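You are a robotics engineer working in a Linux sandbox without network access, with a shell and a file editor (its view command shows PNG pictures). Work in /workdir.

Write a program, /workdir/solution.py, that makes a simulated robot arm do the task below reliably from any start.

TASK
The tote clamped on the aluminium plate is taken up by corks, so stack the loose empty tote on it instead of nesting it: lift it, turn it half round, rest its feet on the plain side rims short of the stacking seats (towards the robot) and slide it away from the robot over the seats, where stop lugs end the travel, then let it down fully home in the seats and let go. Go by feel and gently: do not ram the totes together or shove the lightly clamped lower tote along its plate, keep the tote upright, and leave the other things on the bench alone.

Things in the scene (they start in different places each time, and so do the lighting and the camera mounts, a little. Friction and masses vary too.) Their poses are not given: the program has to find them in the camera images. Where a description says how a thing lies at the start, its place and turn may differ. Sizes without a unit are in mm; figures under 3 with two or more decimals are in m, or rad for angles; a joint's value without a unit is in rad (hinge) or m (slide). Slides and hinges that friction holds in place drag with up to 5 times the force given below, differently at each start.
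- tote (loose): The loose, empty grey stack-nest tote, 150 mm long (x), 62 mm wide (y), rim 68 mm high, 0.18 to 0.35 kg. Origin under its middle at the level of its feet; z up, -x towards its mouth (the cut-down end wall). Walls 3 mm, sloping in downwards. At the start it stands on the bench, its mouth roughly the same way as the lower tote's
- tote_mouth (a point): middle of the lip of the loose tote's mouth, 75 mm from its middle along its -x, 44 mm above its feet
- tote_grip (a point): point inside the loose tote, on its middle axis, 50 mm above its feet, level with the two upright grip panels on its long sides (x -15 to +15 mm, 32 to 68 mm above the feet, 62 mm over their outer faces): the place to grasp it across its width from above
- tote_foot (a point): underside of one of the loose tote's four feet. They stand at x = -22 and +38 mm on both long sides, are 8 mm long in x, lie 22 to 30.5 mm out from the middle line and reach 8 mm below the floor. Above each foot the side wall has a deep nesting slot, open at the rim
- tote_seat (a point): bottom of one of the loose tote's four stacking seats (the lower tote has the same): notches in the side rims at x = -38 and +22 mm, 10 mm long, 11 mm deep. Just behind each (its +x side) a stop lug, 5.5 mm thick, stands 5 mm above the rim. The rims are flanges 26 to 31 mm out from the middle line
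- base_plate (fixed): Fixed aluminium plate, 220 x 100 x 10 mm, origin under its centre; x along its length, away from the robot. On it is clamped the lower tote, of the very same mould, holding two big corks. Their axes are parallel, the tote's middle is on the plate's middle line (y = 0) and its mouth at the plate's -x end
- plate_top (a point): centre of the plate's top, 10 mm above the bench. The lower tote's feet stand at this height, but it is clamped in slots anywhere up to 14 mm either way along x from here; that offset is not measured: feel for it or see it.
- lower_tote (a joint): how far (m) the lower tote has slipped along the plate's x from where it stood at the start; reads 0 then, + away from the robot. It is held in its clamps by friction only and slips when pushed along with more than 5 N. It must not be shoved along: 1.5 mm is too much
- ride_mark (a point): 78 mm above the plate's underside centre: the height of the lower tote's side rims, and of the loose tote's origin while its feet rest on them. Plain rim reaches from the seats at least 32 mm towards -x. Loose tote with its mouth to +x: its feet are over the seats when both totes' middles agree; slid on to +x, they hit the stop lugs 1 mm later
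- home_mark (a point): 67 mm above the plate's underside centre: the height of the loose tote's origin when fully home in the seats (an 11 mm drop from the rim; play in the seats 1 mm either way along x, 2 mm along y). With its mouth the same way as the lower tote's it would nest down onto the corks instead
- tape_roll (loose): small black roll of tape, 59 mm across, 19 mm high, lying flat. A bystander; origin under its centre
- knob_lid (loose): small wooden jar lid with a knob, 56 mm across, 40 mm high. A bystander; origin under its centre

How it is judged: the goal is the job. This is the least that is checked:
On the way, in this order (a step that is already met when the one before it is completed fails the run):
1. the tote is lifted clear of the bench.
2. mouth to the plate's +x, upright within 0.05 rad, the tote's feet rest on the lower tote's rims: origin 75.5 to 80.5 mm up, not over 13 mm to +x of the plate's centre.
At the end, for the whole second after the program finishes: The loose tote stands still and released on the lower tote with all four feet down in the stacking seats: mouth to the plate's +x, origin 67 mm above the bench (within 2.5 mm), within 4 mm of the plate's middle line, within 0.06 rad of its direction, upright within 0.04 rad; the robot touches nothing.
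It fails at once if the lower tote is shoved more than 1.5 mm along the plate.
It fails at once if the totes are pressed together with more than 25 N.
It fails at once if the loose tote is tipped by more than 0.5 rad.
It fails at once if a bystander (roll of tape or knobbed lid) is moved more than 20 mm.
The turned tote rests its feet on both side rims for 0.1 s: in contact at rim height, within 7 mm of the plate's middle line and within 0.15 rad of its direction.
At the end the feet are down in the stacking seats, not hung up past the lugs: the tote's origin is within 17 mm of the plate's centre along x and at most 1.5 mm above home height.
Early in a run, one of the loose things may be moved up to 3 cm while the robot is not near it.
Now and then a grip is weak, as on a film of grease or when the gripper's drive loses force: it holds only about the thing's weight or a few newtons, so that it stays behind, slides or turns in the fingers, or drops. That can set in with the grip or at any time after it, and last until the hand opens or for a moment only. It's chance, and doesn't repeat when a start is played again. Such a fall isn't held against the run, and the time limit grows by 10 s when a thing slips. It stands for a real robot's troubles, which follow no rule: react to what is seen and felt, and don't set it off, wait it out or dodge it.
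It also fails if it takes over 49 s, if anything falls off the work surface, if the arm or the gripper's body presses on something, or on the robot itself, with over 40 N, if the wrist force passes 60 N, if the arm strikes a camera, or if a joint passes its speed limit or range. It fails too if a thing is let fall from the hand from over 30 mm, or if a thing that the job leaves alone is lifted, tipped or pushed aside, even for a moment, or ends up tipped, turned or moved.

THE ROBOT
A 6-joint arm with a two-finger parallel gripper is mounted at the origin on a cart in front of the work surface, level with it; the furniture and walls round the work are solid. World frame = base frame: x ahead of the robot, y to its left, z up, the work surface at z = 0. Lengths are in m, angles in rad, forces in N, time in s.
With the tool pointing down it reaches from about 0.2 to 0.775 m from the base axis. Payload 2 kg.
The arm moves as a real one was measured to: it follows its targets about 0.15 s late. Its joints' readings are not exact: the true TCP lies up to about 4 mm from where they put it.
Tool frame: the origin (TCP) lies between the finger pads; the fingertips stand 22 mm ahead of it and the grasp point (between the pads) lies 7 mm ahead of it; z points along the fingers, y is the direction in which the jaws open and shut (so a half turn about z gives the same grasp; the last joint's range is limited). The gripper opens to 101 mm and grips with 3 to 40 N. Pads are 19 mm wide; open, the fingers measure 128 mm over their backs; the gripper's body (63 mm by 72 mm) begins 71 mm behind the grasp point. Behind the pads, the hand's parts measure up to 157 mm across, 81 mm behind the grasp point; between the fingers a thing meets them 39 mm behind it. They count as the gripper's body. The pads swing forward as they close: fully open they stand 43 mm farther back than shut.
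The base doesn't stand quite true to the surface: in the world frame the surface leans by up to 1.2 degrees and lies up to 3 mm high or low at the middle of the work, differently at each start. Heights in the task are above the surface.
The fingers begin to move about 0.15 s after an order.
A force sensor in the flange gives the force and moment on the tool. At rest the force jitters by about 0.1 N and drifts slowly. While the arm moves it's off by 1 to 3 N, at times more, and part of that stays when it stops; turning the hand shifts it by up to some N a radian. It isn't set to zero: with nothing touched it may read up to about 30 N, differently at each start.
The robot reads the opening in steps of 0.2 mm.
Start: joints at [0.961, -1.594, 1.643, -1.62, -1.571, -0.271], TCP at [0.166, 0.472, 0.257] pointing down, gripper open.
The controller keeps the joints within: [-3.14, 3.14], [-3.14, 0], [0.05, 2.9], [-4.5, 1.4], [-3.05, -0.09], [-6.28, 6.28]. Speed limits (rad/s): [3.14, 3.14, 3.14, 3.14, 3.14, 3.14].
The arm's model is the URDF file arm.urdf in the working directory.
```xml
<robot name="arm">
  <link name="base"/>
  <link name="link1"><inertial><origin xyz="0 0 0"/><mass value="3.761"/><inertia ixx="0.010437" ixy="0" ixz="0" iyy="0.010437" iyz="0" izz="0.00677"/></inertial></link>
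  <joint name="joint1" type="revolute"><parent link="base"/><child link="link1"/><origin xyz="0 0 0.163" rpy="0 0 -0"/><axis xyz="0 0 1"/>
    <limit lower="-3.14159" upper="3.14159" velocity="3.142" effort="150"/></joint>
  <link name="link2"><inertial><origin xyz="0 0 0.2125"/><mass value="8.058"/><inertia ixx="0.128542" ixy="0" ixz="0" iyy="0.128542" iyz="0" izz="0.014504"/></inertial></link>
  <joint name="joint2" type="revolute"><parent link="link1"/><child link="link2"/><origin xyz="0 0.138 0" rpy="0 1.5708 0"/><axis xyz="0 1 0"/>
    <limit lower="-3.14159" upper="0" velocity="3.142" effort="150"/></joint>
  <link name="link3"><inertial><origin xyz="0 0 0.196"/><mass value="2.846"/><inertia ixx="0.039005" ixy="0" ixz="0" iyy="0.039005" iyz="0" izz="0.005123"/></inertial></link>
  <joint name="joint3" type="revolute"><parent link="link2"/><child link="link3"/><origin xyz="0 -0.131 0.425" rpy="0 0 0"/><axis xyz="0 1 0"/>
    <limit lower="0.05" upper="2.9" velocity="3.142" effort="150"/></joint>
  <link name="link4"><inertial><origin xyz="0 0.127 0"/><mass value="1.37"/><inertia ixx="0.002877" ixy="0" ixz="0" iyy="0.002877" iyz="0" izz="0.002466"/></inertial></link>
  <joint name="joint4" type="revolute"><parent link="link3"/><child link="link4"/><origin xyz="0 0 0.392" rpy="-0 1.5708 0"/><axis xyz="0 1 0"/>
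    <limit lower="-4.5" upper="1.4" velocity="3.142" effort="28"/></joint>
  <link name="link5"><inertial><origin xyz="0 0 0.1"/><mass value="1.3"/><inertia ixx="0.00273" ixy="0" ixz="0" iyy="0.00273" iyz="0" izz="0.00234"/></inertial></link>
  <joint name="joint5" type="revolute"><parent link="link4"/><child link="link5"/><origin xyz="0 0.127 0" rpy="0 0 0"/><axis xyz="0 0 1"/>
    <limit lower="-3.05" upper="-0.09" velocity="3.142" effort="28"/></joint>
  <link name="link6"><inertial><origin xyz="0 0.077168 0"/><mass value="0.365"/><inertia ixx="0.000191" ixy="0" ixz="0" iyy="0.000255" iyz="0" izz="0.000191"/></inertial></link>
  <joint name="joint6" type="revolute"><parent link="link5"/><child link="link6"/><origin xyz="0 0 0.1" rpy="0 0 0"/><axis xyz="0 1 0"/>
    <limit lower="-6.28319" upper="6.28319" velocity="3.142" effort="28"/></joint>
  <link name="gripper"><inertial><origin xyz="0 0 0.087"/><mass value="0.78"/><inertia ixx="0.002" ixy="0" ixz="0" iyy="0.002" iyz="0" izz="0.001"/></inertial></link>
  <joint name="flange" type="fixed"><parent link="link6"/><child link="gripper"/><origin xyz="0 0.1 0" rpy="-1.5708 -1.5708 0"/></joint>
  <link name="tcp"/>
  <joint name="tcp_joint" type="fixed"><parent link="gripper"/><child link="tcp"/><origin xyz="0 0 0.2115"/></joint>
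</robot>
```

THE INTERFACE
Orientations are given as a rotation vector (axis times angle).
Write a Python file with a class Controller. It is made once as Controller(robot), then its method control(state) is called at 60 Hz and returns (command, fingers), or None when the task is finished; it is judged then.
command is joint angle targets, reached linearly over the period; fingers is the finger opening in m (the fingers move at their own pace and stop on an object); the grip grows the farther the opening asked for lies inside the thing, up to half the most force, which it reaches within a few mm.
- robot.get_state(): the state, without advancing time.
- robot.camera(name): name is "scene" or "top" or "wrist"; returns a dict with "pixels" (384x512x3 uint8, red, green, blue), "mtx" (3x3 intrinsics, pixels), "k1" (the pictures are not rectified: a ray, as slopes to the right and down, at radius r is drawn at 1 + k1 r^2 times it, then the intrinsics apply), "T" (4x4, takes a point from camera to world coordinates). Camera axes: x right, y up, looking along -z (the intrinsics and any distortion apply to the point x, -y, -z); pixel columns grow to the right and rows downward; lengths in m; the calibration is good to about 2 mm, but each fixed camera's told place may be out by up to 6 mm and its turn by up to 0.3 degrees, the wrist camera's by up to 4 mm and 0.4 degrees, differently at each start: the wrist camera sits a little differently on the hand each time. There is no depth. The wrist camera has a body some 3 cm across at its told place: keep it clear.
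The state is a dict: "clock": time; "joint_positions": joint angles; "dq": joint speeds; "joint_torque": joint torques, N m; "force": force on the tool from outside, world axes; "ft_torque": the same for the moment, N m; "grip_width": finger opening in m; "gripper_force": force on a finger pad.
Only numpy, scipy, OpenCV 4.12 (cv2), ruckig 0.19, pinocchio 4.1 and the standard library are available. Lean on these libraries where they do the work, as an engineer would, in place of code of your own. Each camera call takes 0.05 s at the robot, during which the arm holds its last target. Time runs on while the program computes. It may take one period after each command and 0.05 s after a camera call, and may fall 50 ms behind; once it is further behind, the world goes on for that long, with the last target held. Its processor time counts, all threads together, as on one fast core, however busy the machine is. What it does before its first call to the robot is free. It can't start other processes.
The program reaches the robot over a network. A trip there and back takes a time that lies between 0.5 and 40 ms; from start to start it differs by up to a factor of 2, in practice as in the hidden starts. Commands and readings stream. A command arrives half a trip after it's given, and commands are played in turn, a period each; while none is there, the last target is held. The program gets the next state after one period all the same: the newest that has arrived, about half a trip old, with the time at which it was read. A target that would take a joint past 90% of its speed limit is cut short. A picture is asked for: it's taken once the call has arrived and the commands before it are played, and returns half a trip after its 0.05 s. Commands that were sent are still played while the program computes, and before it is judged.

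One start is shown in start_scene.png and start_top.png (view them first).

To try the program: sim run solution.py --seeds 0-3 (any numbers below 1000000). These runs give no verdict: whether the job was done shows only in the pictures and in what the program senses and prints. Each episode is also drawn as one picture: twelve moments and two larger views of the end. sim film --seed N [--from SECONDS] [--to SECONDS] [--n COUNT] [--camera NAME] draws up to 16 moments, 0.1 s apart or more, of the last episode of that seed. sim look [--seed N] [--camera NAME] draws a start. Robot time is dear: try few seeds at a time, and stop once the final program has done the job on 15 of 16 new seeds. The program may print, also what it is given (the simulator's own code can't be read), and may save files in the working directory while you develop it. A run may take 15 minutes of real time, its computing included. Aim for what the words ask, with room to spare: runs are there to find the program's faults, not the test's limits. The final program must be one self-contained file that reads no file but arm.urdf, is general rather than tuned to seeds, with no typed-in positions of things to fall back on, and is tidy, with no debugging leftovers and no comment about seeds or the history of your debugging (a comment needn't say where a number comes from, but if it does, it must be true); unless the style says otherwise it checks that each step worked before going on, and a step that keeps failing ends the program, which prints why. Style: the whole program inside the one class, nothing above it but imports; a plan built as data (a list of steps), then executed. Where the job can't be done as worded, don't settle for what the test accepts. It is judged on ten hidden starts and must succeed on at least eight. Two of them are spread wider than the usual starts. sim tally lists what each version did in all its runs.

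View /workdir/start_scene.png

View /workdir/start_top.png

```bash
cd /workdir; ls -la; sim --help; sim run --help; sim look --help; sim film --help; nproc; python3 -c "import matplotlib; print('mpl')"
```

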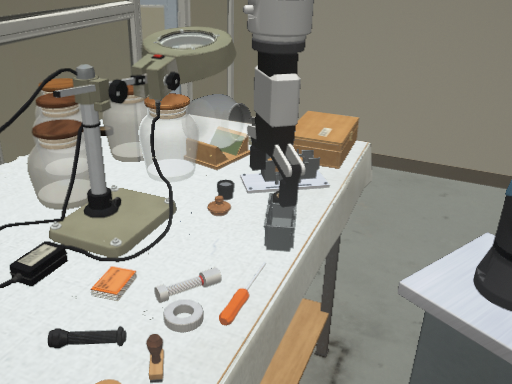

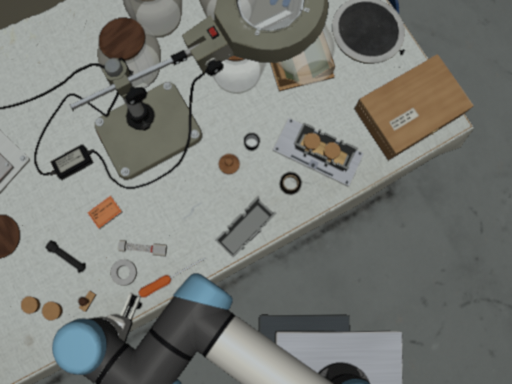

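```text
total 492
drwxr-xr-x  3 agent agent   4096 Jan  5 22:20 .
drwxr-xr-x 23 root  root    4096 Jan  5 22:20 ..
-rw-r--r--  1 agent agent   2854 Jan  1  1970 arm.urdf
drwxr-xr-x  2 agent agent   4096 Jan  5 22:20 pics
-rw-r--r--  1 agent agent 246171 Jan  1  1970 start_scene.png
-rw-r--r--  1 agent agent 237506 Jan  1  1970 start_top.png
usage: sim [-h] {run,look,film,tally} ...

positional arguments:
  {run,look,film,tally}

options:
  -h, --help            show this help message and exit
usage: sim run [-h] [--seeds SEEDS] [--film] program

positional arguments:
  program

options:
  -h, --help     show this help message and exit
  --seeds SEEDS
  --film
usage: sim look [-h] [--seed SEED] [--camera CAMERA]

options:
  -h, --help       show this help message and exit
  --seed SEED
  --camera CAMERA
usage: sim film [-h] [--seed SEED] [--from START] [--to STOP] [--n N]
                [--camera CAMERA]

options:
  -h, --help       show this help message and exit
  --seed SEED
  --from START
  --to STOP
  --n N
  --camera CAMERA
4
Traceback (most recent call last):
  File "<string>", line 1, in <module>
    import matplotlib; print('mpl')
    ^^^^^^^^^^^^^^^^^
ModuleNotFoundError: No module named 'matplotlib'
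```

```bash
cd /workdir; for s in 0 1 2 3 4 5 6 7 8 9 10 11; do sim look --seed $s --camera top; done; sim look --seed 0 --camera wrist; ls pics; sim tally
```

```text
picture: /workdir/pics/look_1.png
picture: /workdir/pics/look_2.png
picture: /workdir/pics/look_3.png
picture: /workdir/pics/look_4.png
picture: /workdir/pics/look_5.png
picture: /workdir/pics/look_6.png
picture: /workdir/pics/look_7.png
picture: /workdir/pics/look_8.png
picture: /workdir/pics/look_9.png
picture: /workdir/pics/look_10.png
picture: /workdir/pics/look_11.png
picture: /workdir/pics/look_12.png
picture: /workdir/pics/look_13.png
look_1.png
look_10.png
look_11.png
look_12.png
look_13.png
look_2.png
look_3.png
look_4.png
look_5.png
look_6.png
look_7.png
look_8.png
look_9.png
no runs yet
```

```bash
cd /workdir; mkdir -p dev; cat > dev/mont.py <<E
import cv2,sys,numpy as np
def mont(ims,c):
    ims=list(ims)
    while len(ims)%c: ims.append(ims[0]*0)
    return np.vstack([np.hstack(ims[i:i+c]) for i in range(0,len(ims),c)])
if __name__=="__main__":
    cv2.imwrite(sys.argv[1],mont([cv2.imread(f) for f in sys.argv[3:]],int(sys.argv[2])))
E
python3 dev/mont.py dev/m.png 3 pics/look_{1..12}.png; python3 -c "import cv2;print(cv2.imread('pics/look_1.png').shape)"
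```

View /workdir/dev/m.png

View /workdir/pics/look_13.png

```text
(384, 512, 3)
```

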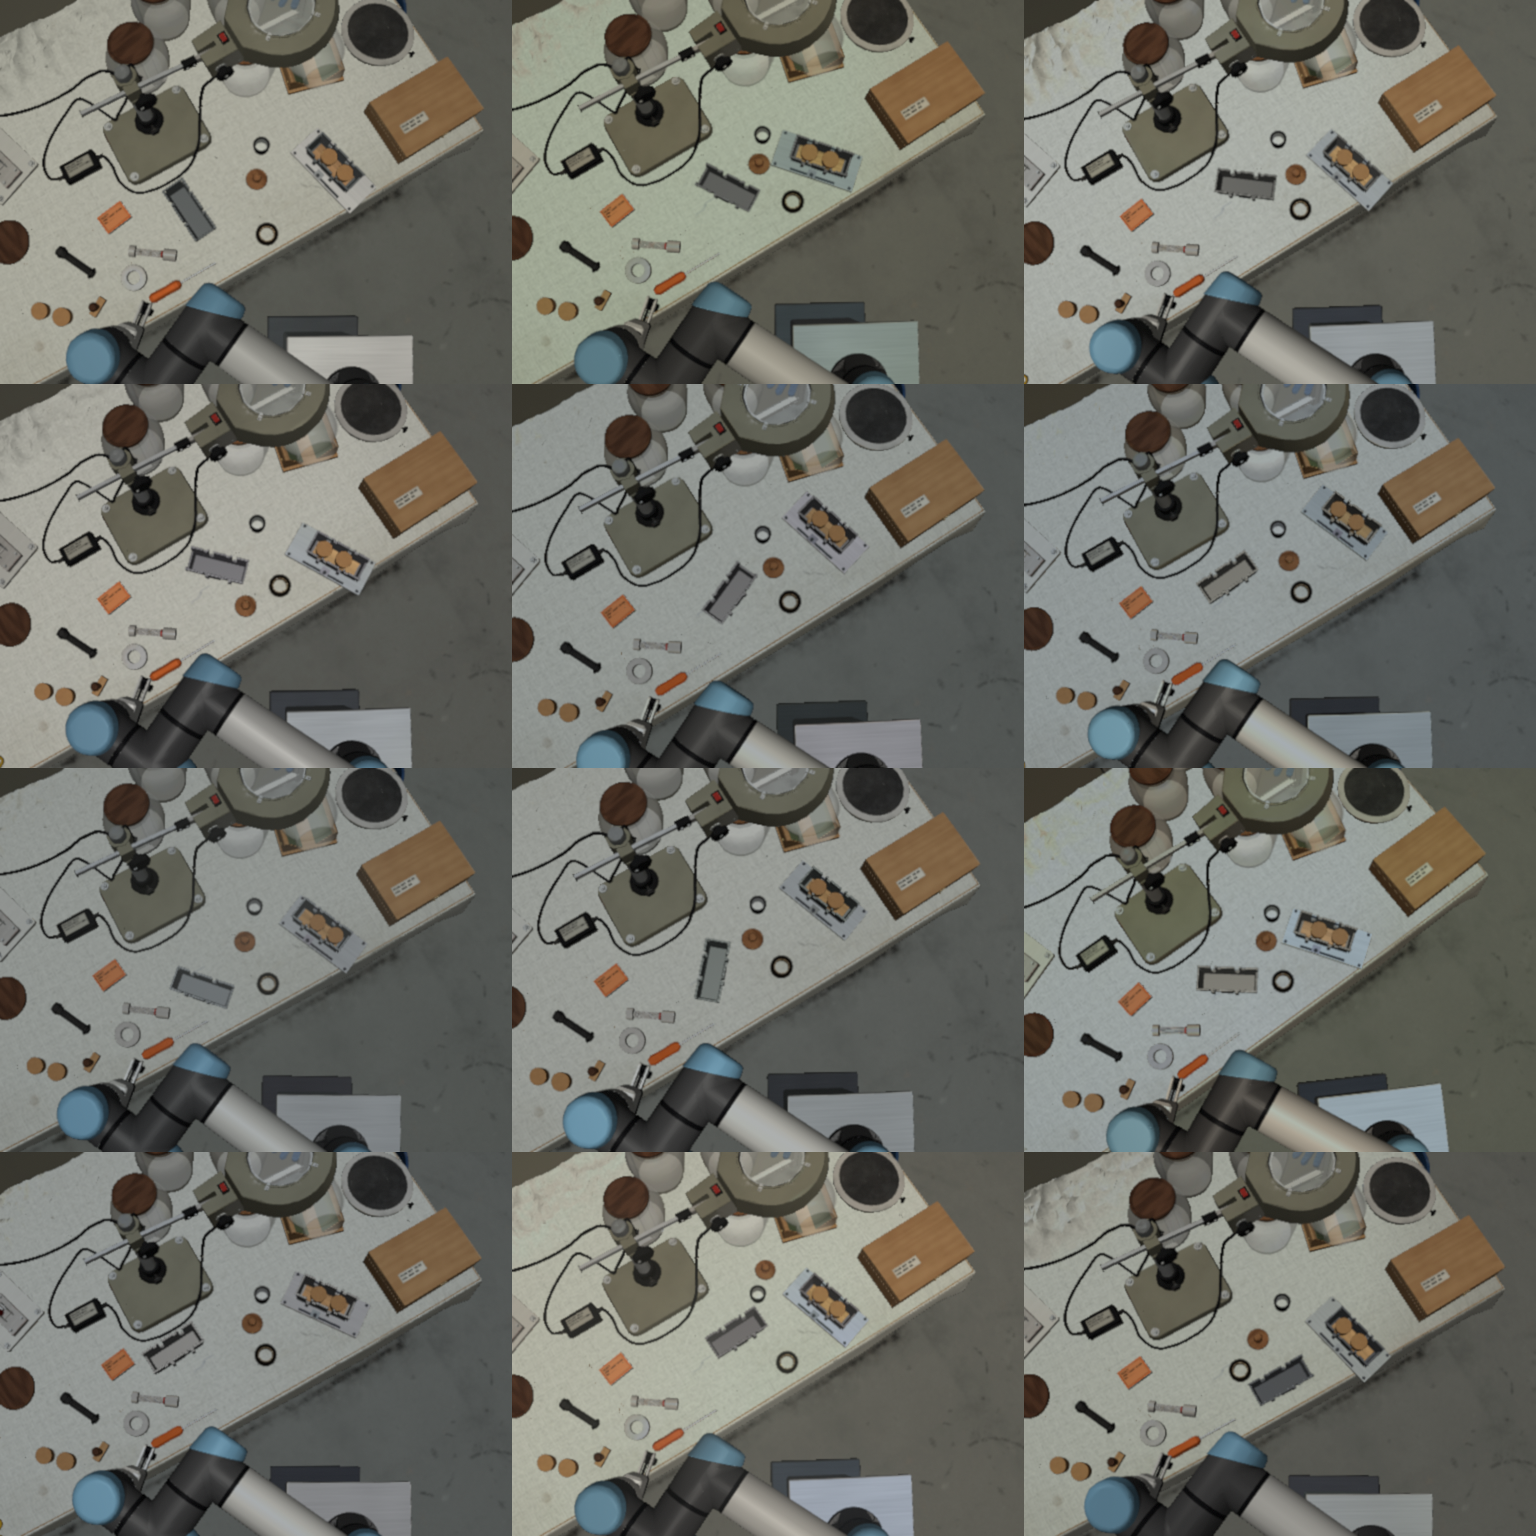

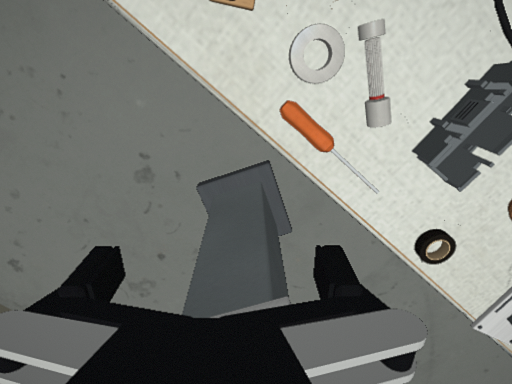

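```bash
cd /workdir; cat > dev/p0.py <<E
import numpy as np,pickle,time,pinocchio as pin
np.set_printoptions(precision=4,suppress=True)
class Controller:
    def __init__(s,r):
        m=pin.buildModelFromUrdf('arm.urdf');d=m.createData()
        st=r.get_state();print(st)
        pin.framesForwardKinematics(m,d,np.array(st['joint_positions']));T=d.oMf[m.getFrameId('tcp')].homogeneous;print(T)
        o={}
        for n in('scene','top','wrist'):
            c=r.camera(n);o[n]=c;print(n,c['mtx'],c['k1'],c['T'],c.keys())
        print(np.linalg.inv(T)@c['T'])
        pickle.dump(o,open('dev/c0.pkl','wb'))
    def control(s,st): return None
E
sim run dev/p0.py --seeds 0
```

```text
seed 0: ran (1.52 s)
  peaks (forces smoothed over 0.04 s; joint_speed as a share of its limit): {'wrist_N': 0.02, 'joint_speed': 0.0}
  printed:
    {'clock': 0.0, 'joint_positions': array([ 0.9607, -1.5939,  1.6434, -1.6203, -1.5708, -0.2713]), 'dq': array([ 0.0005, -0.0002, -0.001 , -0.0005, -0.0009, -0.0002]), 'joint_torque': array([ -0.0037, -21.6781, -22.5063,  -2.3998,  -0.013 ,   0.0023]), 'force': array([  3.5125,   6.4831, -10.842 ]), 'ft_torque': array([ 0.1596, -0.2051, -0.0702]), 'gripper_force': 0.0, 'grip_width': 0.10089300000000001}
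    [[ 0.3323  0.9432 -0.      0.1662]
     [ 0.9432 -0.3323 -0.      0.4716]
     [-0.     -0.     -1.      0.257 ]
     [ 0.      0.      0.      1.    ]]
    scene [[508.4013   0.     253.2658]
     [  0.     508.4013 187.3595]
     [  0.       0.       1.    ]] -0.0577701437923149 [[-0.6309  0.3292 -0.7025 -0.3174]
     [-0.7751 -0.3064  0.5526  0.847 ]
     [-0.0334  0.8932  0.4484  0.5776]
     [ 0.      0.      0.      1.    ]] dict_keys(['pixels', 'mtx', 'k1', 'T'])
    top [[541.1333   0.     248.0323]
     [  0.     541.1333 190.8605]
     [  0.       0.       1.    ]] -0.1922619123339009 [[ 0.0026  0.9826 -0.1856  0.2624]
     [-1.      0.0009 -0.009   0.2456]
     [-0.0087  0.1856  0.9826  1.37  ]
     [ 0.      0.      0.      1.    ]] dict_keys(['pixels', 'mtx', 'k1', 'T'])
    wrist [[294.891    0.     252.7634]
     [  0.     294.891  195.5564]
     [  0.       0.       1.    ]] -0.014425252821141647 [[ 0.943   0.3051  0.1329  0.2148]
     [-0.3328  0.8643  0.3772  0.5498]
     [ 0.0002 -0.4     0.9165  0.408 ]
     [ 0.      0.      0.      1.    ]] dict_keys(['pixels', 'mtx', 'k1', 'T'])
    [[-0.0005  0.9165  0.3999  0.09  ]
     [ 1.      0.0006 -0.      0.0199]
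     [-0.0002  0.3999 -0.9165 -0.151 ]
     [ 0.      0.      0.      1.    ]]
1 run
```

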